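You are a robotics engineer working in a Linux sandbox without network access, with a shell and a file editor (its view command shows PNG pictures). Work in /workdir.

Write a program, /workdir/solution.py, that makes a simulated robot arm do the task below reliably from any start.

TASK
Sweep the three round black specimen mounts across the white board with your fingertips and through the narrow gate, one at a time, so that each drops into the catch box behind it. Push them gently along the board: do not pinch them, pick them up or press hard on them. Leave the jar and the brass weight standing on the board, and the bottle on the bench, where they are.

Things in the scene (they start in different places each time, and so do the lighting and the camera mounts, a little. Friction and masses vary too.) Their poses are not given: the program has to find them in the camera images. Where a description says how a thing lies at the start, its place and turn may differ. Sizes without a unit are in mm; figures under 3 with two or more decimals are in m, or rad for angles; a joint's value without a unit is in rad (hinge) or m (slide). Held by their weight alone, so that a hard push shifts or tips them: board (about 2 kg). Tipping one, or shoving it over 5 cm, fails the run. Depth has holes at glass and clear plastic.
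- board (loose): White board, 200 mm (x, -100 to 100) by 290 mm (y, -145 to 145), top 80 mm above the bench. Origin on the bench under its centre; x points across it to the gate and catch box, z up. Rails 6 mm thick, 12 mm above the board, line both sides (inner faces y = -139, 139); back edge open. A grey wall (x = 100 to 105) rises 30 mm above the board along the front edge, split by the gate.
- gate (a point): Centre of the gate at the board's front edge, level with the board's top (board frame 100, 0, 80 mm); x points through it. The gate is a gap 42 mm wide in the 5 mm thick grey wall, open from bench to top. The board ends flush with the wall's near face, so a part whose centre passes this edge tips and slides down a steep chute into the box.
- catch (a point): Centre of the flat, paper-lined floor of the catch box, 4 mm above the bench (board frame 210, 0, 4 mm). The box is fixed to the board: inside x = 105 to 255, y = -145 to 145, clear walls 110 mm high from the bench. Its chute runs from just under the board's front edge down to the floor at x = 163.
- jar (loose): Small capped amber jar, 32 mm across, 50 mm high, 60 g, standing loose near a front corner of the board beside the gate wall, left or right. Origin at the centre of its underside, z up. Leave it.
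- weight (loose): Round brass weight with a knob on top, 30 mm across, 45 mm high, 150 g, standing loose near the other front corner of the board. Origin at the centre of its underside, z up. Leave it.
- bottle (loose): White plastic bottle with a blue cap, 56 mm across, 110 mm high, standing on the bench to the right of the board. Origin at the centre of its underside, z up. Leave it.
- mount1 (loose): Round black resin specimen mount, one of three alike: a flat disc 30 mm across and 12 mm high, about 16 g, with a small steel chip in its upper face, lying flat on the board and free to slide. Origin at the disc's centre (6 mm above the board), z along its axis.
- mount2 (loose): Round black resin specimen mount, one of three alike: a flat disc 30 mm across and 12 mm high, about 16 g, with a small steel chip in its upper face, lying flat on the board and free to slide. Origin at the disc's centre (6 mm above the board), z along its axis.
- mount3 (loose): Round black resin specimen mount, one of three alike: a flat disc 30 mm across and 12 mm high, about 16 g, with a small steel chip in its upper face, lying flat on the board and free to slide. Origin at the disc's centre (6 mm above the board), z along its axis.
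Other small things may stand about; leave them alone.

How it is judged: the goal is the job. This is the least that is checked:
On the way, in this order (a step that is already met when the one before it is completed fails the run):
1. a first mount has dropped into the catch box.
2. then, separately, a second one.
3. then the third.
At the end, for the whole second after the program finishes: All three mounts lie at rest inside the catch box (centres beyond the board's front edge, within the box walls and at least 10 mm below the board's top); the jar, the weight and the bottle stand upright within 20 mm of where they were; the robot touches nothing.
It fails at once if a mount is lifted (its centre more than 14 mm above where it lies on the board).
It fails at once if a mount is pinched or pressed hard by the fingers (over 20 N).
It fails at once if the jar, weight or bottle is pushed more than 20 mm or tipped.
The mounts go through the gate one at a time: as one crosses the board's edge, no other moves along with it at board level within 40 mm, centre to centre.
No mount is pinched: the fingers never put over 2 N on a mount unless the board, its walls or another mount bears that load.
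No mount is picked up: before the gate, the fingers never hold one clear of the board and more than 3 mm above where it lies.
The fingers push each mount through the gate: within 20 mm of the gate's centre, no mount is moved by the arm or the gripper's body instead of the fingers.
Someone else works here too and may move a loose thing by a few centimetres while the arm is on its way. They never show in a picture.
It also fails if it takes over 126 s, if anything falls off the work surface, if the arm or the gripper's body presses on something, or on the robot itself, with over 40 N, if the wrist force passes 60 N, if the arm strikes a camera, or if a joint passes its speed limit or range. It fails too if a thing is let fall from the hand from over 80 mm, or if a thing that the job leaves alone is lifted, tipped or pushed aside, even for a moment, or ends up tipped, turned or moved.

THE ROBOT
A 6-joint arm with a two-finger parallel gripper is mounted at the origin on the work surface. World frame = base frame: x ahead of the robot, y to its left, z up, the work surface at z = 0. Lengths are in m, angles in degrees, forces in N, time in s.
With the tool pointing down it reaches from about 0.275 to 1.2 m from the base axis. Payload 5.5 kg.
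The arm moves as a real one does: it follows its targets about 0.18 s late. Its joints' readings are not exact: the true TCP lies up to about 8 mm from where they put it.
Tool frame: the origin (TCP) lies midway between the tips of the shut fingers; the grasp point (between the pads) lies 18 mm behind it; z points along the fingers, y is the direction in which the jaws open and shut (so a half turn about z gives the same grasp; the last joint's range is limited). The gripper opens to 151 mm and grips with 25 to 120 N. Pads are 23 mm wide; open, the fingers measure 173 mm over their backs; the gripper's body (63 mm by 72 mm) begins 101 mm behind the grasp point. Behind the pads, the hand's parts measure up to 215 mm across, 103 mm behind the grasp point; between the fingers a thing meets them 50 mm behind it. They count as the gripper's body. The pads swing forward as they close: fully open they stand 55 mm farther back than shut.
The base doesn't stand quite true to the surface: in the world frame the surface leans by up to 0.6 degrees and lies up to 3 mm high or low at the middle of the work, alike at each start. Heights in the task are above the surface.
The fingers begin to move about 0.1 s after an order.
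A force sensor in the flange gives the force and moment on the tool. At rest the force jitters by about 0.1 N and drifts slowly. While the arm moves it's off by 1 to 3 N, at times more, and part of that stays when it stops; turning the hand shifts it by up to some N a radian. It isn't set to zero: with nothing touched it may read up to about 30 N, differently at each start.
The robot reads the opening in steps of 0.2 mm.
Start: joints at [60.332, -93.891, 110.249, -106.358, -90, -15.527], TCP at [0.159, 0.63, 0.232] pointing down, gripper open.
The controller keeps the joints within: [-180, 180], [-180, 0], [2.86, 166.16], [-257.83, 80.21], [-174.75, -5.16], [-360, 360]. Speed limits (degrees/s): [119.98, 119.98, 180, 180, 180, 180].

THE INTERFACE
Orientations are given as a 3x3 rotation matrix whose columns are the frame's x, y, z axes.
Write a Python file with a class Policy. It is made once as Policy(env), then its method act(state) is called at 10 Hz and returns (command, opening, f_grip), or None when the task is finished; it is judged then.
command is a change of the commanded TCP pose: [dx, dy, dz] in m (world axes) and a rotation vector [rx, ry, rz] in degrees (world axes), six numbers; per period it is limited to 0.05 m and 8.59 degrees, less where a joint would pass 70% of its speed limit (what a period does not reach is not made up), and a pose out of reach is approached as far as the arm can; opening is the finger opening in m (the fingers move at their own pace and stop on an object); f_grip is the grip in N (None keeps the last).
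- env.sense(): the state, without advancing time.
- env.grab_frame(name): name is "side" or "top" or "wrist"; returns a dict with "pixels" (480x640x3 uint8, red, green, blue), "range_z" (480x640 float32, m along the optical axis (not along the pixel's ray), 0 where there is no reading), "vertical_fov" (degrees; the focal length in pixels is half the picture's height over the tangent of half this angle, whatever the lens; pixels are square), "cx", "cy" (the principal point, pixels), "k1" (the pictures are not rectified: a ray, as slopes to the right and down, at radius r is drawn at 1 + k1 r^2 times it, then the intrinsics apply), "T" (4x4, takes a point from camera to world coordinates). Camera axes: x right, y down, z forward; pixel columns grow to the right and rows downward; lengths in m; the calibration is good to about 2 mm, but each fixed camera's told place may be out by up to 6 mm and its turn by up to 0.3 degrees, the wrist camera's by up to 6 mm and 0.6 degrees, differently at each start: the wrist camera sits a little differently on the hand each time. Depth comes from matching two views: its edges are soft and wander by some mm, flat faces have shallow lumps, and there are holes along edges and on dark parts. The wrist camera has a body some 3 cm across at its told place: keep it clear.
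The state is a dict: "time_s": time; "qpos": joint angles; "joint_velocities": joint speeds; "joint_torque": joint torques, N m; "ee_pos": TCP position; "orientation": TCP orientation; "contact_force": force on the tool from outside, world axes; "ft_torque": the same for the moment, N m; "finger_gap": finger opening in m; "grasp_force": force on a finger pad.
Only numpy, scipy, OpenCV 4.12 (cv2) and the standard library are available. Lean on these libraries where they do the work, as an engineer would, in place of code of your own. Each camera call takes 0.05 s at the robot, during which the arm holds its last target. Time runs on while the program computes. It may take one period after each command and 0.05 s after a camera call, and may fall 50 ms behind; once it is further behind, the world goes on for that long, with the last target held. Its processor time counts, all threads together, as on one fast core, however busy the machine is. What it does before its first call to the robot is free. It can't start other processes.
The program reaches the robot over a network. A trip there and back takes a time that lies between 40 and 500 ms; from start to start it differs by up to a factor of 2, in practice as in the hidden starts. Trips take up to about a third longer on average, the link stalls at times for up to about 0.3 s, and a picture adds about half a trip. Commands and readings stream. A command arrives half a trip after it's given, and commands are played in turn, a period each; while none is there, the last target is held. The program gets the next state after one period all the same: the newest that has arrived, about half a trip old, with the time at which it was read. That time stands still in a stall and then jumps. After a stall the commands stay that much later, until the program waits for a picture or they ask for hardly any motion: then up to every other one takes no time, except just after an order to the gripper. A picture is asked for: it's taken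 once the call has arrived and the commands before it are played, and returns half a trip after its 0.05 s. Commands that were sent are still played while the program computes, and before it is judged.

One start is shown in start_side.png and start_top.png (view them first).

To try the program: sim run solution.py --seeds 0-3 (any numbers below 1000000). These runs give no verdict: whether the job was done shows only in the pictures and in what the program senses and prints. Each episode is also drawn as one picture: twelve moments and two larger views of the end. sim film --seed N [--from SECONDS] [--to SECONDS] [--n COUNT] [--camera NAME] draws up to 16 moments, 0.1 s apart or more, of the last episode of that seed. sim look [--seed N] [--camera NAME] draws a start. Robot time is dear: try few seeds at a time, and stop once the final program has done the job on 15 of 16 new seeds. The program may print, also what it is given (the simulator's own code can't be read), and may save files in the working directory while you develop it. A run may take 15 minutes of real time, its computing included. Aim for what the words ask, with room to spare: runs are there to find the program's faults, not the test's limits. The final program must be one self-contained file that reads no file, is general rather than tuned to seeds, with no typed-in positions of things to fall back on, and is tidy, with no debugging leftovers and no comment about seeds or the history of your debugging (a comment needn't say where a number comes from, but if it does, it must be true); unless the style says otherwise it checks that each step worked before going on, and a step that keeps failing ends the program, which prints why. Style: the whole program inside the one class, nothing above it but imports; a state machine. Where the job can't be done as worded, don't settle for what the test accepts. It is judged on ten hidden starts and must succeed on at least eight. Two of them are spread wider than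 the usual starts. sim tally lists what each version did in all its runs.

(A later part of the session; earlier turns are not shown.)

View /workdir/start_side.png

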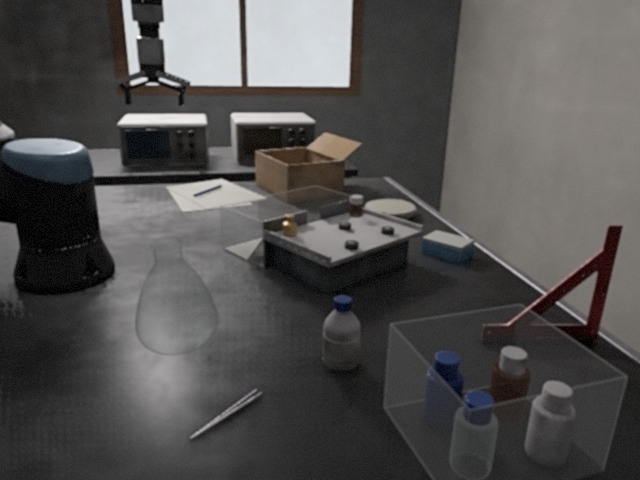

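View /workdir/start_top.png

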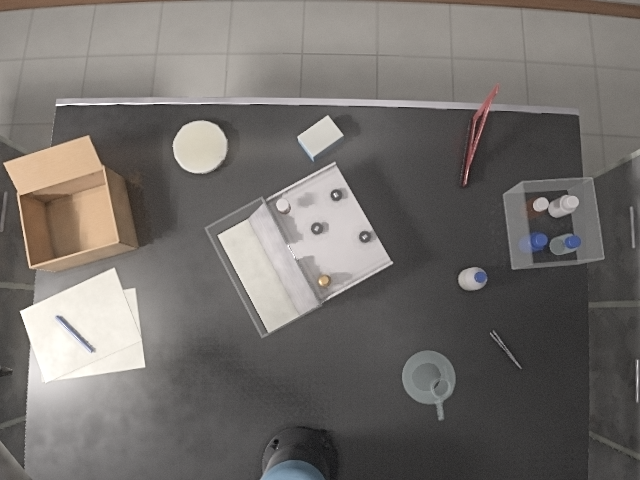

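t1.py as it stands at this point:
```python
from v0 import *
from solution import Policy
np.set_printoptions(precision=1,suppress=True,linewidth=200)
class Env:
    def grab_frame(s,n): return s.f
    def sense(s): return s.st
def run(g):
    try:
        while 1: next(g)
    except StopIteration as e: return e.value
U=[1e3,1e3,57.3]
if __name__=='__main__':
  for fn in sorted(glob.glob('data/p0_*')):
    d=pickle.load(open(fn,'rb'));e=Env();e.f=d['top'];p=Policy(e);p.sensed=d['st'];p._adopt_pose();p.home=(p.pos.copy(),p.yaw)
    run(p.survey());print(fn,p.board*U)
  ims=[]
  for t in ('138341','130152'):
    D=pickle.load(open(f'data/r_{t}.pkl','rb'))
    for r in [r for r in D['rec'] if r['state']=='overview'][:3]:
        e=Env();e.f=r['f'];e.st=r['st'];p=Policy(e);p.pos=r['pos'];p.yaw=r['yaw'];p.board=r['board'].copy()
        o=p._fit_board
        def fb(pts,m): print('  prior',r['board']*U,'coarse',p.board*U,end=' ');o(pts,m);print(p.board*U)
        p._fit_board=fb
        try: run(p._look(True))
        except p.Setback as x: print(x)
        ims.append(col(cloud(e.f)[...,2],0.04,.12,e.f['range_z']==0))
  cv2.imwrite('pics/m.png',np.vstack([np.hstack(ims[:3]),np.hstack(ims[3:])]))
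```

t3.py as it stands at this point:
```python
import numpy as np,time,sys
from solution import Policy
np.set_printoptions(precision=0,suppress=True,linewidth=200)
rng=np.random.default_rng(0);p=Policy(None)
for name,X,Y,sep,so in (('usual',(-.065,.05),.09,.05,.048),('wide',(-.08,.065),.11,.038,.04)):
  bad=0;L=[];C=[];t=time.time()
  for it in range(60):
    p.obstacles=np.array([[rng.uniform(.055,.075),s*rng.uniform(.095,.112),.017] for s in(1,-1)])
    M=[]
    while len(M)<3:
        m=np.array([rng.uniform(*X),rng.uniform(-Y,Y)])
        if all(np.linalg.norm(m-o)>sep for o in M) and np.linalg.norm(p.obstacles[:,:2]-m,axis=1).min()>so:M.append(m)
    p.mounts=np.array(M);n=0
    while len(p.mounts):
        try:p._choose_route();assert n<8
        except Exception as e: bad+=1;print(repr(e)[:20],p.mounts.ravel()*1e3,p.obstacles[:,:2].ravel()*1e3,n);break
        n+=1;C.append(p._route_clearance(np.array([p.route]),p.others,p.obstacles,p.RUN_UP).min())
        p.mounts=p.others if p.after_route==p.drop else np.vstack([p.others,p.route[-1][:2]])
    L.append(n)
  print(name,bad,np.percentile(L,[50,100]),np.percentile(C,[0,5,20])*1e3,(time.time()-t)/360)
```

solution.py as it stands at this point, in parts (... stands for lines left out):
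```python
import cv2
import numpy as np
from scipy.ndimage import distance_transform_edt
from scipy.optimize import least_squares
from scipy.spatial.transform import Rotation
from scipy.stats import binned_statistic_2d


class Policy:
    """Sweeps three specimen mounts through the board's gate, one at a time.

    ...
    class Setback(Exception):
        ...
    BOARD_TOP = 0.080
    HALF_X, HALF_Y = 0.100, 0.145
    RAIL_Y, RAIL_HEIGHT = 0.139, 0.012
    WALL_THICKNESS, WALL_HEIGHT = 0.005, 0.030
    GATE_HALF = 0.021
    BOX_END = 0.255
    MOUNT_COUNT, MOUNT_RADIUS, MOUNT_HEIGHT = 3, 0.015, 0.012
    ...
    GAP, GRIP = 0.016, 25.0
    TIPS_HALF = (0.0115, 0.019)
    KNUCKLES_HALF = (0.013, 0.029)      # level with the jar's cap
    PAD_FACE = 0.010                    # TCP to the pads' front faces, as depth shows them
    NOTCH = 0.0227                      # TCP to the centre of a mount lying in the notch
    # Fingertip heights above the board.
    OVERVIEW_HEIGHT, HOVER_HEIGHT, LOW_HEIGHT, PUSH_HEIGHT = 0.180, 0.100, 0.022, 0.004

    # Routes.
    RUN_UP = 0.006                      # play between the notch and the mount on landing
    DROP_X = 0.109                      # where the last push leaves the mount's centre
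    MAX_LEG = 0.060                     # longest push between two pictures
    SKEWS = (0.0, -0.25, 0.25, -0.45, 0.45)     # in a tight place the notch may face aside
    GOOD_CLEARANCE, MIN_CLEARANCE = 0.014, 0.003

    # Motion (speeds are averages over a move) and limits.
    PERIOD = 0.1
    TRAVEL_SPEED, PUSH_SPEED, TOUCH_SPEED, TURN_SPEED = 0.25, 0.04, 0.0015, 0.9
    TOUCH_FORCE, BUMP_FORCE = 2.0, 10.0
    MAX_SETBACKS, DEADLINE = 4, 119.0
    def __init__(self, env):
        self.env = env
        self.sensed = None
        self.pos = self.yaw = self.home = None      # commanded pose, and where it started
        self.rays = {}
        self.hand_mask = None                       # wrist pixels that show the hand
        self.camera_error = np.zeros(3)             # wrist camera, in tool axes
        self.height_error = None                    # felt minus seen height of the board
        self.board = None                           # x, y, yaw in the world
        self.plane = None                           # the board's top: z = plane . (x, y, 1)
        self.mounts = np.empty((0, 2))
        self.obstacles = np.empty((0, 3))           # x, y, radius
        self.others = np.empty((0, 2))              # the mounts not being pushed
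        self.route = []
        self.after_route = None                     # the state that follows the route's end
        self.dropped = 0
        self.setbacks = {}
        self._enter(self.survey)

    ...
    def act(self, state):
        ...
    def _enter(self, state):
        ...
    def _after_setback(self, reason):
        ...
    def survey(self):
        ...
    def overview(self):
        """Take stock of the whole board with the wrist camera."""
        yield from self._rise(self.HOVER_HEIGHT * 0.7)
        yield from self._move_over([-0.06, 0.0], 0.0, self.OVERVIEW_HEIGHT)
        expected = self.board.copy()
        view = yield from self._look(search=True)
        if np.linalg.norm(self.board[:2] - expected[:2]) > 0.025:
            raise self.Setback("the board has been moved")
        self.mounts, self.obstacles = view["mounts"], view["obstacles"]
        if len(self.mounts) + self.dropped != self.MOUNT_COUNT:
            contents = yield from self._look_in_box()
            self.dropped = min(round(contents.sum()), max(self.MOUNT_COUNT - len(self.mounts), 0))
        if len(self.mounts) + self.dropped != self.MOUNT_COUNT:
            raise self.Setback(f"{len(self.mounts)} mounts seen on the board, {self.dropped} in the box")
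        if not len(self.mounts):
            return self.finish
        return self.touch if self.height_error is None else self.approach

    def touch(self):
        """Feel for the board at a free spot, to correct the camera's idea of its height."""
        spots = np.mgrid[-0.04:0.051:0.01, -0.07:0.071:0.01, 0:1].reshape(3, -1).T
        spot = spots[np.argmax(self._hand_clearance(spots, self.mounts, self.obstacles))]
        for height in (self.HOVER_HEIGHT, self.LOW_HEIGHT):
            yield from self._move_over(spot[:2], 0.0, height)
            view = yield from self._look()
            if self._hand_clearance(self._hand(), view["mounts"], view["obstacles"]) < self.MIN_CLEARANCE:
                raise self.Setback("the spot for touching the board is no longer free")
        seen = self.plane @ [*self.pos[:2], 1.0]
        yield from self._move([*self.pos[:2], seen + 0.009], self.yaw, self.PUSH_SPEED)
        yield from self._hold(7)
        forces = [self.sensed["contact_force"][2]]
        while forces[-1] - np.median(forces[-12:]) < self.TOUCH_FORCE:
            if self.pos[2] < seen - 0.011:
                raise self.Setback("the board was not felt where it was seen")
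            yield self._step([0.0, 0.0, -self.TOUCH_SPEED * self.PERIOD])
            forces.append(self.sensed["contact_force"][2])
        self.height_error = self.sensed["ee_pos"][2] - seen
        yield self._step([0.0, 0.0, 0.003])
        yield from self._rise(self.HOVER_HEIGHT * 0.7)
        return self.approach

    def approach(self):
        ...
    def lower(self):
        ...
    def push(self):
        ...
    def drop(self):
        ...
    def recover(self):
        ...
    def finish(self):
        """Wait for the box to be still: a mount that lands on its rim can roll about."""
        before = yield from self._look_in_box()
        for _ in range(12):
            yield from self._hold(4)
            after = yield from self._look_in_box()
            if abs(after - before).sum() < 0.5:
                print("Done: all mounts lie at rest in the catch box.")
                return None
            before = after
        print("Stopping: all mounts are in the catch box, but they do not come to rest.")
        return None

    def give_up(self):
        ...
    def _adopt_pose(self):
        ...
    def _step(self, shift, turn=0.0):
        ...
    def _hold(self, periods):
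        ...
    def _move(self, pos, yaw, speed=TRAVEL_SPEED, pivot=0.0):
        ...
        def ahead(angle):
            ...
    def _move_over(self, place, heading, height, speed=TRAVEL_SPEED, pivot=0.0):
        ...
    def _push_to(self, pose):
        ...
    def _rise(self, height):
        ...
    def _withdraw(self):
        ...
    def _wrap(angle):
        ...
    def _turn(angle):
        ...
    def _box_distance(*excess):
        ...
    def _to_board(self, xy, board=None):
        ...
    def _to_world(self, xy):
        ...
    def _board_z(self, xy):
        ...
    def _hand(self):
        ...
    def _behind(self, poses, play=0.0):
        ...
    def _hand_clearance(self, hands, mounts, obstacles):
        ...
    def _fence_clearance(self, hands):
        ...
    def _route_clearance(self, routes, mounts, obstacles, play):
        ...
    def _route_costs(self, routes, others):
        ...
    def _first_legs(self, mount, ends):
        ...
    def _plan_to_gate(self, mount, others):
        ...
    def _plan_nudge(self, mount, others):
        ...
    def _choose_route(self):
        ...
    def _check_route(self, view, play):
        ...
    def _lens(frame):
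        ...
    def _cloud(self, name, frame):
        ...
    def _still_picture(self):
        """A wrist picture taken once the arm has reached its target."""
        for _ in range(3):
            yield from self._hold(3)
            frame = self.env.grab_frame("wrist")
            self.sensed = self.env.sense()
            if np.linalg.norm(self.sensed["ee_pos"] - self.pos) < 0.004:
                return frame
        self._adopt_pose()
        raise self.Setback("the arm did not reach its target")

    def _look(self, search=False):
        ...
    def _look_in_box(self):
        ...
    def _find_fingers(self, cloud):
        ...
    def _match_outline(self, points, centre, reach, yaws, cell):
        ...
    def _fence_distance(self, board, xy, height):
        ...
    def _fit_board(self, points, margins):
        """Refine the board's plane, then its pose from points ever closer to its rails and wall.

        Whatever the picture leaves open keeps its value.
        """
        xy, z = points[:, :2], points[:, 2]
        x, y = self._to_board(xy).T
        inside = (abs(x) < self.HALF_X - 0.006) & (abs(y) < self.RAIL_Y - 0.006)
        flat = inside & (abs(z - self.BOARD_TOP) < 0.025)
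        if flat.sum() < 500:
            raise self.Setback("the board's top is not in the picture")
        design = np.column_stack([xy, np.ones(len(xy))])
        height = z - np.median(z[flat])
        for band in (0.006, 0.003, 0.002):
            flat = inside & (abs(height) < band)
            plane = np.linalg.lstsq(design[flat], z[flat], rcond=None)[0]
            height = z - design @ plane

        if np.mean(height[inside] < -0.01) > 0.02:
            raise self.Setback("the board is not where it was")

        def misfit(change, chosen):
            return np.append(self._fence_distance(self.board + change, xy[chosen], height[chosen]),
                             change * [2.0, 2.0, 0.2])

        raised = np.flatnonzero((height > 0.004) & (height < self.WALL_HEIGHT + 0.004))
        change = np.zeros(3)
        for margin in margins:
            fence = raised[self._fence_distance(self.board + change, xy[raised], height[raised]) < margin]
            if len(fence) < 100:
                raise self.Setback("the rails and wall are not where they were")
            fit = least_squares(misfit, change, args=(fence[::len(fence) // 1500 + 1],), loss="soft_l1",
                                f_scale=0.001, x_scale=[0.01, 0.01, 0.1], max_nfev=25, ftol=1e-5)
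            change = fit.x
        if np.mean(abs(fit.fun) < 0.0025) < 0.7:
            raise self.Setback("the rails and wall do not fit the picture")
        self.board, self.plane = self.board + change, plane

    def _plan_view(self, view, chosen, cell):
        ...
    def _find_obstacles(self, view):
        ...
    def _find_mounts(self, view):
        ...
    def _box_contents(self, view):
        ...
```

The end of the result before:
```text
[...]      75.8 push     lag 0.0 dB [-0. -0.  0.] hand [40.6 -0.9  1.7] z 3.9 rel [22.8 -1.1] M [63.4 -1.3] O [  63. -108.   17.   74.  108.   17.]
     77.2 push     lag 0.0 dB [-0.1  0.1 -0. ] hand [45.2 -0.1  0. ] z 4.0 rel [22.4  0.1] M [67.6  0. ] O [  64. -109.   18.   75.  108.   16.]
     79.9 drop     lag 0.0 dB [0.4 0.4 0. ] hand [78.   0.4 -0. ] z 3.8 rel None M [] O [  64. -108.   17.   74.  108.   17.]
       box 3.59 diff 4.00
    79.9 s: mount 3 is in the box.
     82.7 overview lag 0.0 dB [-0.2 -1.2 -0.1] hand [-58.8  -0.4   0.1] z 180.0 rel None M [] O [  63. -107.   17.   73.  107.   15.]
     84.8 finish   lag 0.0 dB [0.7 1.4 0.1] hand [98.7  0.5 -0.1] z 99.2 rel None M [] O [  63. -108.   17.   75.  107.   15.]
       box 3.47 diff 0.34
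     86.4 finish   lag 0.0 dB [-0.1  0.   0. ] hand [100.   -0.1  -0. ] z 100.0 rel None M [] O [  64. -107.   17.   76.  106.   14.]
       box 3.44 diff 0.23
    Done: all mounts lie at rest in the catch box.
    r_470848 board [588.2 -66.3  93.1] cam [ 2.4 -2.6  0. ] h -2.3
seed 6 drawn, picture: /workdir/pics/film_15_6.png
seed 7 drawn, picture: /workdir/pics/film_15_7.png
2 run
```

```bash
cd /workdir; rm -f data/r_968380.pkl data/r_470848.pkl; head -9 ed.py > ed4.py; cat >> ed4.py <<'E'
rep("SKEWS = (0.0, -0.25, 0.25, -0.45, 0.45)     # in a tight place the notch may face aside","SKEWS = (0.0, -0.17, 0.17, -0.32, 0.32)     # the notch may face a little aside from its travel")
between("        yield from self._move_over([-0.06, 0.0]","        self.mounts, self.obstacles = view","""        for _ in range(3):
            yield from self._move_over([-0.06, 0.0], 0.0, self.OVERVIEW_HEIGHT)
            expected = self.board.copy()
            view = yield from self._look(search=True)
            if np.linalg.norm(self.board[:2] - expected[:2]) < 0.014:
                break
        else:
            raise self.Setback("the board cannot be centred in the picture")
""")
rep('''view["mounts"], view["obstacles"]
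        if len(self.mounts) +''','''view["mounts"], view["obstacles"]
        if len(self.obstacles) < 2:
            raise self.Setback("the jar and the weight are not both seen")
        if self.first_obstacles is None:
            self.first_obstacles = self.obstacles
        if len(self.mounts) +''')
rep("        self.others = np.empty","        self.first_obstacles = None\n        self.others = np.empty")
rep("from scipy.spatial.transform","from scipy.spatial.distance import cdist\nfrom scipy.spatial.transform")
rep("        before = yield from self._look_in_box()\n","""        shift = cdist(self.first_obstacles[:, :2], self.obstacles[:, :2]).min(axis=1).max()
        print(f"The jar and the weight are seen within {shift * 1000:.0f} mm of their first places on the board.")
        before = yield from self._look_in_box()
""")
rep("""        if np.mean(height[inside] < -0.01) > 0.02:
""","""        over_box = (x > self.HALF_X + 0.022) & (x < self.BOX_END - 0.05) & (abs(y) < self.RAIL_Y - 0.02)
        if np.mean(height[inside] < -0.01) > 0.02 or np.sum(height[over_box] > -0.005) > 150:
""")
open('solution.py','w').write(s)
E
python3 ed4.py; cat solution.py
cat > t4.py <<'E'
from t1 import *
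n=0
for fn in glob.glob('data/r_*'):
    D=pickle.load(open(fn,'rb'));e=Env();p=Policy(e)
    for r in D['rec']:
        e.f=r['f'];e.st=r['st'];p.pos=r['pos'];p.yaw=r['yaw'];p.board=r['board'].copy();n+=1
        try: run(p._look(r['state']=='overview'))
        except p.Setback as x: print(fn,r['state'],x)
    print(fn,p.camera_error*1e3,D['cam']*1e3)
print(n)
E
python3 t4.py; python3 t3.py
```

```text
import cv2
import numpy as np
from scipy.ndimage import distance_transform_edt
from scipy.optimize import least_squares
from scipy.spatial.distance import cdist
from scipy.spatial.transform import Rotation
from scipy.stats import binned_statistic_2d


class Policy:
    """Sweeps three specimen mounts through the board's gate, one at a time.

    The fingers point down and stay parted by about half a mount's width. Their front edges
    form a notch that steers a mount from behind and cannot grip it. The wrist camera sees
    fingertips, mount and board in one picture and is consulted after every short push.

    Each state is a generator that yields commands and returns the next state:

        survey -> overview -> (touch, once) -> approach -> lower -> push ... -> drop
                     ^  |                                                         |
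                     |  +-> finish                                                |
                     +------------------------------------------------------------+

    A failed check raises Setback, which leads through `recover` to a fresh look, or to
    `give_up` when the same state keeps failing.

    Units are m, rad, s and N. Things and routes are kept in the board's frame. A route is a
    list of (x, y, heading): the mount's centre and the direction in which the notch faces.
    """

    class Setback(Exception):
        """A step did not have the expected result."""

    # The board and the things on it.
    BOARD_TOP = 0.080
    HALF_X, HALF_Y = 0.100, 0.145
    RAIL_Y, RAIL_HEIGHT = 0.139, 0.012
    WALL_THICKNESS, WALL_HEIGHT = 0.005, 0.030
    GATE_HALF = 0.021
    BOX_END = 0.255
    MOUNT_COUNT, MOUNT_RADIUS, MOUNT_HEIGHT = 3, 0.015, 0.012

    # The hand. Half sizes are along the tool's x and y.
    GAP, GRIP = 0.016, 25.0
    TIPS_HALF = (0.0115, 0.019)
    KNUCKLES_HALF = (0.013, 0.029)      # level with the jar's cap
    PAD_FACE = 0.010                    # TCP to the pads' front faces, as depth shows them
    NOTCH = 0.0227                      # TCP to the centre of a mount lying in the notch

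    # Fingertip heights above the board.
    OVERVIEW_HEIGHT, HOVER_HEIGHT, LOW_HEIGHT, PUSH_HEIGHT = 0.180, 0.100, 0.022, 0.004

    # Routes.
    RUN_UP = 0.006                      # play between the notch and the mount on landing
    DROP_X = 0.109                      # where the last push leaves the mount's centre
    MAX_LEG = 0.060                     # longest push between two pictures
    SKEWS = (0.0, -0.17, 0.17, -0.32, 0.32)     # the notch may face a little aside from its travel
    GOOD_CLEARANCE, MIN_CLEARANCE = 0.014, 0.003

    # Motion (speeds are averages over a move) and limits.
    PERIOD = 0.1
    TRAVEL_SPEED, PUSH_SPEED, TOUCH_SPEED, TURN_SPEED = 0.25, 0.04, 0.0015, 0.9
    TOUCH_FORCE, BUMP_FORCE = 2.0, 10.0
    MAX_SETBACKS, DEADLINE = 4, 119.0

    def __init__(self, env):
        self.env = env
        self.sensed = None
        self.pos = self.yaw = self.home = None      # commanded pose, and where it started
        self.rays = {}
        self.hand_mask = None                       # wrist pixels that show the hand
        self.camera_error = np.zeros(3)             # wrist camera, in tool axes
        self.height_error = None                    # felt minus seen height of the board
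        self.board = None                           # x, y, yaw in the world
        self.plane = None                           # the board's top: z = plane . (x, y, 1)
        self.mounts = np.empty((0, 2))
        self.obstacles = np.empty((0, 3))           # x, y, radius
        self.first_obstacles = None
        self.others = np.empty((0, 2))              # the mounts not being pushed
        self.route = []
        self.after_route = None                     # the state that follows the route's end
        self.dropped = 0
        self.setbacks = {}
        self._enter(self.survey)

    # ------------------------------------------------------------------ state machine

    def act(self, state):
        self.sensed = state
        if self.home is None:
            self._adopt_pose()
            self.home = (self.pos.copy(), self.yaw)
        if state["time_s"] > self.DEADLINE and self.state not in (self.give_up, None):
            print("Stopping: out of time.")
            self._enter(self.give_up)
        while self.state is not None:
            try:
                return next(self.steps), self.GAP, self.GRIP
            except StopIteration as done:
                self._enter(done.value)
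            except self.Setback as reason:
                self._enter(self._after_setback(reason))
        return None

    def _enter(self, state):
        self.state = state
        self.steps = state() if state else None

    def _after_setback(self, reason):
        name = self.state.__name__
        count = self.setbacks[name] = self.setbacks.get(name, 0) + 1
        print(f"{self.sensed['time_s']:.1f} s, {name}: {reason}.")
        if count >= self.MAX_SETBACKS:
            print(f"Stopping: {name} failed {count} times.")
            return self.give_up
        if self.state == self.survey or (self.state == self.overview and count > 1):
            return self.survey
        return self.recover

    # ------------------------------------------------------------------ states

    def survey(self):
        """Find the board with the top camera, the arm out of its view."""
        travel_z = self.BOARD_TOP + self.OVERVIEW_HEIGHT
        yield from self._move([*self.pos[:2], travel_z], self.yaw)
        yield from self._move([*self.home[0][:2], travel_z], self.home[1])
        points = self._cloud("top", self.env.grab_frame("top"))
        centre = np.median(points[abs(points[..., 2]) < 0.02, :2], axis=0)      # of the bench
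        points = points[points[..., 2] > self.BOARD_TOP - 0.015]
        self.board = self._match_outline(points, centre, 0.8, np.radians(np.arange(0, 180, 3)), 0.008)

        # The outline fits both ways round; the wall marks the front.
        (x, y), z = self._to_board(points[:, :2]).T, points[:, 2]
        inside = (abs(x) < self.HALF_X + 0.02) & (abs(y) < self.RAIL_Y - 0.015)
        wall = inside & (abs(x) > self.HALF_X - 0.02) & (z > np.median(z[inside]) + 0.017)
        if wall.sum() < 20:
            raise self.Setback("the gate wall is not in the top picture")
        yaw = self.board[2] + (np.pi if np.median(x[wall]) < 0 else 0.0)
        easy_yaw = self.home[1] / 2                 # leaves the last joint room both ways
        self.board[2] = easy_yaw + self._wrap(yaw - easy_yaw)
        self.plane = np.array([0.0, 0.0, self.BOARD_TOP])
        return self.overview

    def overview(self):
        """Take stock of the whole board with the wrist camera."""
        yield from self._rise(self.HOVER_HEIGHT * 0.7)
        for _ in range(3):
            yield from self._move_over([-0.06, 0.0], 0.0, self.OVERVIEW_HEIGHT)
            expected = self.board.copy()
            view = yield from self._look(search=True)
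            if np.linalg.norm(self.board[:2] - expected[:2]) < 0.014:
                break
        else:
            raise self.Setback("the board cannot be centred in the picture")
        self.mounts, self.obstacles = view["mounts"], view["obstacles"]
        if len(self.obstacles) < 2:
            raise self.Setback("the jar and the weight are not both seen")
        if self.first_obstacles is None:
            self.first_obstacles = self.obstacles
        if len(self.mounts) + self.dropped != self.MOUNT_COUNT:
            contents = yield from self._look_in_box()
            self.dropped = min(round(contents.sum()), max(self.MOUNT_COUNT - len(self.mounts), 0))
        if len(self.mounts) + self.dropped != self.MOUNT_COUNT:
            raise self.Setback(f"{len(self.mounts)} mounts seen on the board, {self.dropped} in the box")
        if not len(self.mounts):
            return self.finish
        return self.touch if self.height_error is None else self.approach

    def touch(self):
        """Feel for the board at a free spot, to correct the camera's idea of its height."""
        spots = np.mgrid[-0.04:0.051:0.01, -0.07:0.071:0.01, 0:1].reshape(3, -1).T
        spot = spots[np.argmax(self._hand_clearance(spots, self.mounts, self.obstacles))]
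        for height in (self.HOVER_HEIGHT, self.LOW_HEIGHT):
            yield from self._move_over(spot[:2], 0.0, height)
            view = yield from self._look()
            if self._hand_clearance(self._hand(), view["mounts"], view["obstacles"]) < self.MIN_CLEARANCE:
                raise self.Setback("the spot for touching the board is no longer free")
        seen = self.plane @ [*self.pos[:2], 1.0]
        yield from self._move([*self.pos[:2], seen + 0.009], self.yaw, self.PUSH_SPEED)
        yield from self._hold(7)
        forces = [self.sensed["contact_force"][2]]
        while forces[-1] - np.median(forces[-12:]) < self.TOUCH_FORCE:
            if self.pos[2] < seen - 0.011:
                raise self.Setback("the board was not felt where it was seen")
            yield self._step([0.0, 0.0, -self.TOUCH_SPEED * self.PERIOD])
            forces.append(self.sensed["contact_force"][2])
        self.height_error = self.sensed["ee_pos"][2] - seen
        yield self._step([0.0, 0.0, 0.003])
        yield from self._rise(self.HOVER_HEIGHT * 0.7)
        return self.approach

    def approach(self):
        """Choose the easiest mount and hover behind it."""
        self._choose_route()
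        landing = self._behind(self.route[0], self.RUN_UP)
        yield from self._move_over(landing[:2], landing[2], self.HOVER_HEIGHT)
        return self.lower

    def lower(self):
        """Bring the fingertips down behind the mount, looking before each stage."""
        for height, speed in ((self.LOW_HEIGHT, self.TRAVEL_SPEED), (self.PUSH_HEIGHT, self.PUSH_SPEED)):
            self._check_route((yield from self._look()), self.RUN_UP)
            landing = self._behind(self.route[0], self.RUN_UP)
            yield from self._move_over(landing[:2], landing[2], height, speed)
        return self.push

    def push(self):
        """Push the mount along one leg, swing round it to face the next, and see that it came."""
        self.route.pop(0)
        yield from self._push_to(self.route[0])
        if len(self.route) > 1 and np.allclose(self.route[0][:2], self.route[1][:2]):
            self.route.pop(0)
            yield from self._push_to(self.route[0])
        self._check_route((yield from self._look()), 0.0)
        return self.push if len(self.route) > 1 else self.after_route

    def drop(self):
        """Push the mount over the edge and see that it went down the chute."""
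        if abs(self.route[0][1]) > self.GATE_HALF - self.MOUNT_RADIUS - 0.001:
            raise self.Setback("the mount is not lined up with the gate")
        yield from self._push_to(np.array([self.DROP_X, 0.0, 0.0]))
        yield from self._hold(3)
        yield from self._push_to(np.array([self.DROP_X - 0.008, 0.0, 0.0]))
        view = yield from self._look()
        in_gate = ((abs(view["x"] - self.DROP_X) < 0.02) & (abs(view["y"]) < self.MOUNT_RADIUS)
                   & (view["height"] > 0.004))
        if in_gate.sum() > 200:
            raise self.Setback("the mount is still in the gate")
        if round(self._box_contents(view).sum()) <= self.dropped:
            raise self.Setback("the mount is not to be seen in the box")
        self.dropped += 1
        self.setbacks.clear()
        print(f"{self.sensed['time_s']:.1f} s: mount {self.dropped} is in the box.")
        return self.overview

    def recover(self):
        """Get clear of everything before looking afresh."""
        yield from self._withdraw()
        return self.overview

    def finish(self):
        """Wait for the box to be still: a mount that lands on its rim can roll about."""
        shift = cdist(self.first_obstacles[:, :2], self.obstacles[:, :2]).min(axis=1).max()
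        print(f"The jar and the weight are seen within {shift * 1000:.0f} mm of their first places on the board.")
        before = yield from self._look_in_box()
        for _ in range(12):
            yield from self._hold(4)
            after = yield from self._look_in_box()
            if abs(after - before).sum() < 0.5:
                print("Done: all mounts lie at rest in the catch box.")
                return None
            before = after
        print("Stopping: all mounts are in the catch box, but they do not come to rest.")
        return None

    def give_up(self):
        """End with the hand clear of the board."""
        yield from self._withdraw()
        yield from self._hold(4)
        print(f"Not done: {self.dropped} of {self.MOUNT_COUNT} mounts are known to be in the catch box.")

    # ------------------------------------------------------------------ motion

    def _adopt_pose(self):
        """Take the measured pose as the commanded one."""
        axis = self.sensed["orientation"][:, 0]
        last = self.yaw or 0.0
        self.pos = np.array(self.sensed["ee_pos"], float)
        self.yaw = last + self._wrap(np.arctan2(axis[1], axis[0]) - last)

    def _step(self, shift, turn=0.0):
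        self.pos = self.pos + shift
        self.yaw += turn
        return np.array([*shift, 0.0, 0.0, np.degrees(turn)])

    def _hold(self, periods):
        for _ in range(periods):
            yield np.zeros(6)

    def _move(self, pos, yaw, speed=TRAVEL_SPEED, pivot=0.0):
        """Ease to a world pose; the point `pivot` ahead of the TCP goes in a straight line."""
        def ahead(angle):
            return pivot * np.array([np.cos(angle), np.sin(angle), 0.0])

        start, start_yaw = self.pos + ahead(self.yaw), self.yaw
        shift, turn = pos + ahead(yaw) - start, yaw - start_yaw
        length = np.linalg.norm(shift)
        if length < 1e-5 and abs(turn) < 1e-4:
            return
        duration = max(length / speed, 2.5 * length ** 0.5, abs(turn) / self.TURN_SPEED, 0.7 * abs(turn) ** 0.5)
        phases = np.linspace(0.0, np.pi, int(duration / self.PERIOD) + 2)[1:]
        for share in (1.0 - np.cos(phases)) / 2:
            angle = start_yaw + share * turn
            yield self._step(start + share * shift - ahead(angle) - self.pos, angle - self.yaw)

    def _move_over(self, place, heading, height, speed=TRAVEL_SPEED, pivot=0.0):
        """Move the fingertips to a pose given in the board's frame."""
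        xy = self._to_world(np.asarray(place))
        yield from self._move([*xy, self._board_z(xy) + height], self.board[2] + heading, speed, pivot)

    def _push_to(self, pose):
        """Slide the notch to a pose of the route, stopping if the fingers meet resistance."""
        hand, rest = self._behind(pose), self.sensed["contact_force"]
        for command in self._move_over(hand[:2], hand[2], self.PUSH_HEIGHT, self.PUSH_SPEED, self.NOTCH):
            yield command
            if np.linalg.norm(self.sensed["contact_force"] - rest) > self.BUMP_FORCE:
< truncated lines 307-424 >
...  routes = np.zeros((len(line_ups), len(legs), 5, 3))
        routes[:, :, :3] = legs[:, [0, 1, 1]]
        routes[:, :, 3:, :2] = line_ups[:, None, None]
        routes = routes.reshape(-1, 5, 3)
        routes[:, 2:4, 2] = np.arctan2(*(routes[:, 3, :2] - routes[:, 2, :2]).T[::-1])[:, None]
        cost = self._route_costs(routes, others) + 0.5 * np.tile(skews, len(line_ups)) ** 2
        for x, y in others:     # none may lie beside the last stretch
            cost[np.hypot(np.maximum(routes[:, -1, 0] - x, 0.0), y) < 0.042] = np.inf
        corners = routes[np.argmin(cost)]
        straight = abs(corners[2, 2] - corners[1, 2]) < 1e-6
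        return cost.min(), corners[[0, 3, 4]] if straight else corners

    def _plan_nudge(self, mount, others):
        """Cost and corners of a short push that takes a hemmed-in mount to a better place."""
        legs, _ = self._first_legs(mount, np.empty((0, 2)))
        if not len(legs):
            return np.inf, None
        gain = abs(mount[1]) - abs(legs[:, 1, 1])
        cost = np.where(gain > 0.004, self._route_costs(legs, others) - 20 * gain, np.inf)
        order = np.argsort(cost)[:np.isfinite(cost).sum()]
        order = order[np.sort(np.unique(legs[order, 1, :2], axis=0, return_index=True)[1])][:8]
        plans = [(cost[i] + min(self._plan_to_gate(legs[i, 1, :2], others)[0], 10.0), legs[i]) for i in order]
        return min(plans, key=lambda plan: plan[0], default=(np.inf, None))

    def _choose_route(self):
        """Route the easiest mount to the gate or, if none can get there, to a better place."""
        for planner in (self._plan_to_gate, self._plan_nudge):
            plans = []
            for i, mount in enumerate(self.mounts):
                others = np.delete(self.mounts, i, axis=0)
                plans.append((*planner(mount, others), others))
            cost, corners, self.others = min(plans, key=lambda plan: plan[0])
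            if np.isfinite(cost):
                break
        else:
            raise self.Setback("no mount can be pushed without touching something else")
        self.after_route = self.drop if planner == self._plan_to_gate else self.recover
        self.route = [corners[0]]
        for start, end in zip(corners, corners[1:]):
            legs = int(np.linalg.norm(end[:2] - start[:2]) / self.MAX_LEG) + 1
            self.route += list(np.linspace(start, end, legs + 1)[1:])

    def _check_route(self, view, play):
        """See that the mount is at the head of the route and that the way is still clear."""
        misses = np.linalg.norm(view["mounts"] - self.route[0][:2], axis=1)
        if not len(misses) or misses.min() > 0.007:
            raise self.Setback("the mount is not where it should be")
        self.route[0] = np.array([*view["mounts"][misses.argmin()], self.route[0][2]])
        others = np.vstack([self.others, np.delete(view["mounts"], misses.argmin(), axis=0)])
        obstacles = np.vstack([self.obstacles, view["obstacles"]])
        ahead = np.array([self.route[:1] + self.route])
        if self._route_clearance(ahead, others, obstacles, play).min() < self.MIN_CLEARANCE / 3:
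            raise self.Setback("the route is no longer clear")

    # ------------------------------------------------------------------ perception

    @staticmethod
    def _lens(frame):
        focal = frame["range_z"].shape[0] / 2 / np.tan(np.radians(frame["vertical_fov"]) / 2)
        matrix = np.array([[focal, 0.0, frame["cx"]], [0.0, focal, frame["cy"]], [0.0, 0.0, 1.0]])
        return matrix, np.array([frame["k1"], 0.0, 0.0, 0.0])

    def _cloud(self, name, frame):
        """The world point of every pixel. Small holes in depth are filled, large ones are NaN."""
        depth, pose = frame["range_z"], frame["T"]
        if name not in self.rays:
            pixels = np.dstack(np.indices(depth.shape, float)[::-1]).reshape(-1, 1, 2)
            slopes = cv2.undistortPoints(pixels, *self._lens(frame)).reshape(*depth.shape, 2)
            self.rays[name] = np.dstack([slopes, np.ones(depth.shape)])
        gap, nearest = distance_transform_edt(depth == 0, return_indices=True)
        bridged = np.where(frame["pixels"].max(axis=2) < 45, 5, 1)      # dark parts have wider holes
        depth = np.where(gap <= bridged, depth[tuple(nearest)], np.nan)
        return cv2.transform(self.rays[name] * depth[..., None], pose[:3])

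    def _still_picture(self):
        """A wrist picture taken once the arm has reached its target."""
        for _ in range(3):
            yield from self._hold(3)
            frame = self.env.grab_frame("wrist")
            self.sensed = self.env.sense()
            if np.linalg.norm(self.sensed["ee_pos"] - self.pos) < 0.004:
                return frame
        self._adopt_pose()
        raise self.Setback("the arm did not reach its target")

    def _look(self, search=False):
        """Update the board's pose from a wrist picture and return what is seen on it."""
        frame = yield from self._still_picture()
        cloud = self._cloud("wrist", frame)
        tool_axes = Rotation.from_euler("xz", [np.pi, self.yaw]).as_matrix()
        if self.hand_mask is None:
            self._find_fingers((cloud - self.pos) @ tool_axes)
        cloud -= tool_axes @ self.camera_error
        cloud[self.hand_mask] = np.nan

        points = cloud[::2, ::2][np.isfinite(cloud[::2, ::2, 2])]
        if search:
            yaws = self.board[2] + np.radians(np.arange(-20, 21, 2))
            self.board = self._match_outline(points, self.board[:2], 0.28, yaws, 0.004)
        self._fit_board(points, (0.016, 0.008, 0.005) if search else (0.008, 0.005))

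        x, y = np.moveaxis(self._to_board(cloud[..., :2]), -1, 0)
        height = cloud[..., 2] - cloud[..., :2] @ self.plane[:2] - self.plane[2]
        view = {"x": x, "y": y, "height": height}
        view["obstacles"] = self._find_obstacles(view)
        view["mounts"] = self._find_mounts(view)
        return view

    def _look_in_box(self):
        yield from self._move_over([self.HALF_X, 0.0], 0.0, self.HOVER_HEIGHT)
        return self._box_contents((yield from self._look()))

    def _find_fingers(self, cloud):
        """Learn the wrist camera's offset from where it shows the pads (cloud in tool axes)."""
        x, y, z = np.moveaxis(cloud, -1, 0)
        pads = (abs(z + 0.020) < 0.008) & (abs(x) < 0.03) & (abs(y) < 0.035)
        if pads.sum() < 80:
            raise self.Setback("the fingertips are not in the wrist picture")
        middle = np.percentile(y[pads], [15, 85]).mean()
        faces = []
        for pad in (pads & (y < middle), pads & (y > middle)):
            front = np.percentile(x[pad], 75)
            faces.append([front, np.percentile(y[pad & (x > front - 0.002)], [3, 97]).mean(), 0.0])
        self.camera_error = np.mean(faces, axis=0) - [self.PAD_FACE, 0.0, 0.0]
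        hand = ((z < 0.02) & (abs(x) < 0.06) & (abs(y) < 0.07)).astype(np.uint8)
        hand = cv2.morphologyEx(hand, cv2.MORPH_OPEN, np.ones((3, 3)))
        self.hand_mask = cv2.dilate(hand, np.ones((9, 9))) > 0

    def _match_outline(self, points, centre, reach, yaws, cell):
        """Coarse board pose: where its outline best fits a plan view of what lies at its height."""
        raised = points[abs(points[:, 2] - self.BOARD_TOP - 0.022) < 0.034, :2]
        size = np.round(np.array([2 * self.HALF_X + self.WALL_THICKNESS, 2 * self.HALF_Y]) / cell).astype(int)
        outline = np.pad(np.ones(size, np.float32), round(0.024 / cell), constant_values=-1.0)
        count = round(2 * reach / cell)
        plan = (np.histogram2d(*(raised - centre).T, count, [[-reach, reach]] * 2)[0] > 0).astype(np.float32)
        matches = []
        for yaw in yaws:
            spin = cv2.getRotationMatrix2D(((count - 1) / 2,) * 2, -np.degrees(yaw), 1.0)
            scores = cv2.matchTemplate(cv2.warpAffine(plan, spin, plan.shape), outline, cv2.TM_CCORR)
            _, score, _, corner = cv2.minMaxLoc(scores)
            middle = (corner[::-1] + np.array(outline.shape) / 2) * cell - reach
            matches.append((score, *(centre + self._turn(yaw) @ (middle - [self.WALL_THICKNESS / 2, 0.0])), yaw))
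        score, *pose = max(matches)
        if score < 0.6 * size.prod():
            raise self.Setback("the board is not in the picture")
        return np.array(pose)

    def _fence_distance(self, board, xy, height):
        """Signed distance of world points from the rails and wall of a board at the given pose."""
        x, y = self._to_board(xy, board).T
        beyond_side = abs(y) - self.HALF_Y
        rails = self._box_distance(abs(x) - self.HALF_X, np.maximum(self.RAIL_Y - abs(y), beyond_side),
                                   height - self.RAIL_HEIGHT)
        wall = self._box_distance(np.maximum(self.HALF_X - x, x - self.HALF_X - self.WALL_THICKNESS),
                                  np.maximum(self.GATE_HALF - abs(y), beyond_side), height - self.WALL_HEIGHT)
        return np.minimum(rails, wall)

    def _fit_board(self, points, margins):
        """Refine the board's plane, then its pose from points ever closer to its rails and wall.

        Whatever the picture leaves open keeps its value.
        """
        xy, z = points[:, :2], points[:, 2]
        x, y = self._to_board(xy).T
        inside = (abs(x) < self.HALF_X - 0.006) & (abs(y) < self.RAIL_Y - 0.006)
        flat = inside & (abs(z - self.BOARD_TOP) < 0.025)
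        if flat.sum() < 500:
            raise self.Setback("the board's top is not in the picture")
        design = np.column_stack([xy, np.ones(len(xy))])
        height = z - np.median(z[flat])
        for band in (0.006, 0.003, 0.002):
            flat = inside & (abs(height) < band)
            plane = np.linalg.lstsq(design[flat], z[flat], rcond=None)[0]
            height = z - design @ plane

        over_box = (x > self.HALF_X + 0.022) & (x < self.BOX_END - 0.05) & (abs(y) < self.RAIL_Y - 0.02)
        if np.mean(height[inside] < -0.01) > 0.02 or np.sum(height[over_box] > -0.005) > 150:
            raise self.Setback("the board is not where it was")

        def misfit(change, chosen):
            return np.append(self._fence_distance(self.board + change, xy[chosen], height[chosen]),
                             change * [2.0, 2.0, 0.2])

        raised = np.flatnonzero((height > 0.004) & (height < self.WALL_HEIGHT + 0.004))
        change = np.zeros(3)
        for margin in margins:
            fence = raised[self._fence_distance(self.board + change, xy[raised], height[raised]) < margin]
            if len(fence) < 100:
                raise self.Setback("the rails and wall are not where they were")
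            fit = least_squares(misfit, change, args=(fence[::len(fence) // 1500 + 1],), loss="soft_l1",
                                f_scale=0.001, x_scale=[0.01, 0.01, 0.1], max_nfev=25, ftol=1e-5)
            change = fit.x
        if np.mean(abs(fit.fun) < 0.0025) < 0.7:
            raise self.Setback("the rails and wall do not fit the picture")
        self.board, self.plane = self.board + change, plane

    def _plan_view(self, view, chosen, cell):
        """Which cells of the board hold chosen pixels, and the cells' centres."""
        edges = [np.arange(-self.HALF_X - 0.02, self.HALF_X + 0.02, cell), np.arange(-self.HALF_Y, self.HALF_Y, cell)]
        filled = (np.histogram2d(view["x"][chosen], view["y"][chosen], edges)[0] > 0).astype(np.uint8)
        return filled, np.dstack(np.meshgrid(*(e[:-1] + cell / 2 for e in edges), indexing="ij"))

    def _find_obstacles(self, view):
        """Circles (x, y, radius) round whatever stands on the board and is taller than a mount."""
        tall = ((abs(view["height"] - 0.045) < 0.026) & (abs(view["x"]) < self.HALF_X - 0.004)
                & (abs(view["y"]) < self.RAIL_Y))
        filled, centres = self._plan_view(view, tall, 0.002)
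        filled = cv2.morphologyEx(filled, cv2.MORPH_OPEN, np.ones((3, 3)))
        count, labels = cv2.connectedComponents(filled)
        blobs = [centres[labels == label].astype(np.float32) for label in range(1, count)]
        circles = [cv2.minEnclosingCircle(blob) for blob in blobs if len(blob) > 25]
        return np.reshape([(*centre, radius) for centre, radius in circles], (-1, 3))

    def _find_mounts(self, view):
        """Centres of the mount-sized patches that lie at a mount's height."""
        cell = 0.001
        tops = (abs(view["height"] - self.MOUNT_HEIGHT) < 0.0035) & (abs(view["y"]) < self.RAIL_Y - 0.002)
        filled, centres = self._plan_view(view, tops, cell)
        filled = cv2.morphologyEx(filled, cv2.MORPH_CLOSE, np.ones((3, 3))).astype(np.float32)
        disc = cv2.getStructuringElement(cv2.MORPH_ELLIPSE, (2 * round(self.MOUNT_RADIUS / cell) + 1,) * 2)
        cover = cv2.filter2D(filled, -1, disc / disc.sum(), borderType=cv2.BORDER_CONSTANT)
        mounts = []
        while cover.max() > 0.55:
            distance = np.linalg.norm(centres - centres.reshape(-1, 2)[cover.argmax()], axis=2)
            mounts.append(centres[(distance < 0.008) & (cover > 0.93 * cover.max())].mean(axis=0))
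            cover[distance < 1.7 * self.MOUNT_RADIUS] = 0.0
        return np.reshape(mounts, (-1, 2))

    def _box_contents(self, view):
        """A map of what lies on the chute and the box's floor, in mounts' volumes per cell."""
        cell = 0.003
        seen = view["height"] < 0.0
        edges = [np.arange(self.DROP_X, self.BOX_END, cell), np.arange(-self.HALF_Y, self.HALF_Y, cell)]
        heights = binned_statistic_2d(view["x"][seen], view["y"][seen], view["height"][seen], bins=edges)[0]
        heights = np.ma.masked_invalid(heights)
        above = (heights - np.ma.median(heights, axis=1, keepdims=True)).filled(0.0)
        above[above < 0.005] = 0.0
        return above * cell ** 2 / (np.pi * self.MOUNT_RADIUS ** 2 * self.MOUNT_HEIGHT)
data/r_138341.pkl [-0.7  0.1  0. ] [-0.7  0.1  0. ]
data/r_227209.pkl [6.9 0.7 0. ] [6.9 0.8 0. ]
data/r_838995.pkl [ 3.2 -0.9  0. ] [ 3.2 -0.9  0. ]
data/r_532188.pkl [-1.9  0.4  0. ] [-1.8  0.4  0. ]
data/r_130152.pkl [ 0.6 -5.   0. ] [ 0.7 -5.1  0. ]
data/r_552581.pkl [ 3.5 -1.1  0. ] [ 3.6 -1.2  0. ]
137
usual 0 [3. 3.] [ 7. 11. 13.] 0.04121861259142558
Setback('no mount ca [   7. -104.  -31. -110.] [  64.  105.   62. -103.] 1
Setback('no mount ca [ 37. -97.] [  57.   99.   71. -109.] 4
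Setback('no mount ca [ 30. -96.] [  63.   97.   66. -101.] 4
Setback('no mount ca [73. 58.] [  64.  109.   61. -106.] 3
Setback('no mount ca [  21. -109.] [  69.  109.   66. -106.] 2
Setback('no mount ca [27. 80.] [  58.   98.   55. -107.] 4
Setback('no mount ca [45. 64. 16. 79.] [  61.  109.   59. -101.] 2
Setback('no mount ca [39. 79.] [  59.  111.   61. -107.] 4
Setback('no mount ca [ 42. -74.] [  61.  111.   59. -110.] 2
Setback('no mount ca [ 63. -64.] [  66.  101.   72. -103.] 4
Setback('no mount ca [29. 97.] [  62.  111.   72. -102.] 4
wide 11 [3. 4.] [ 3.  4. 10.] 0.03280868728955587
```

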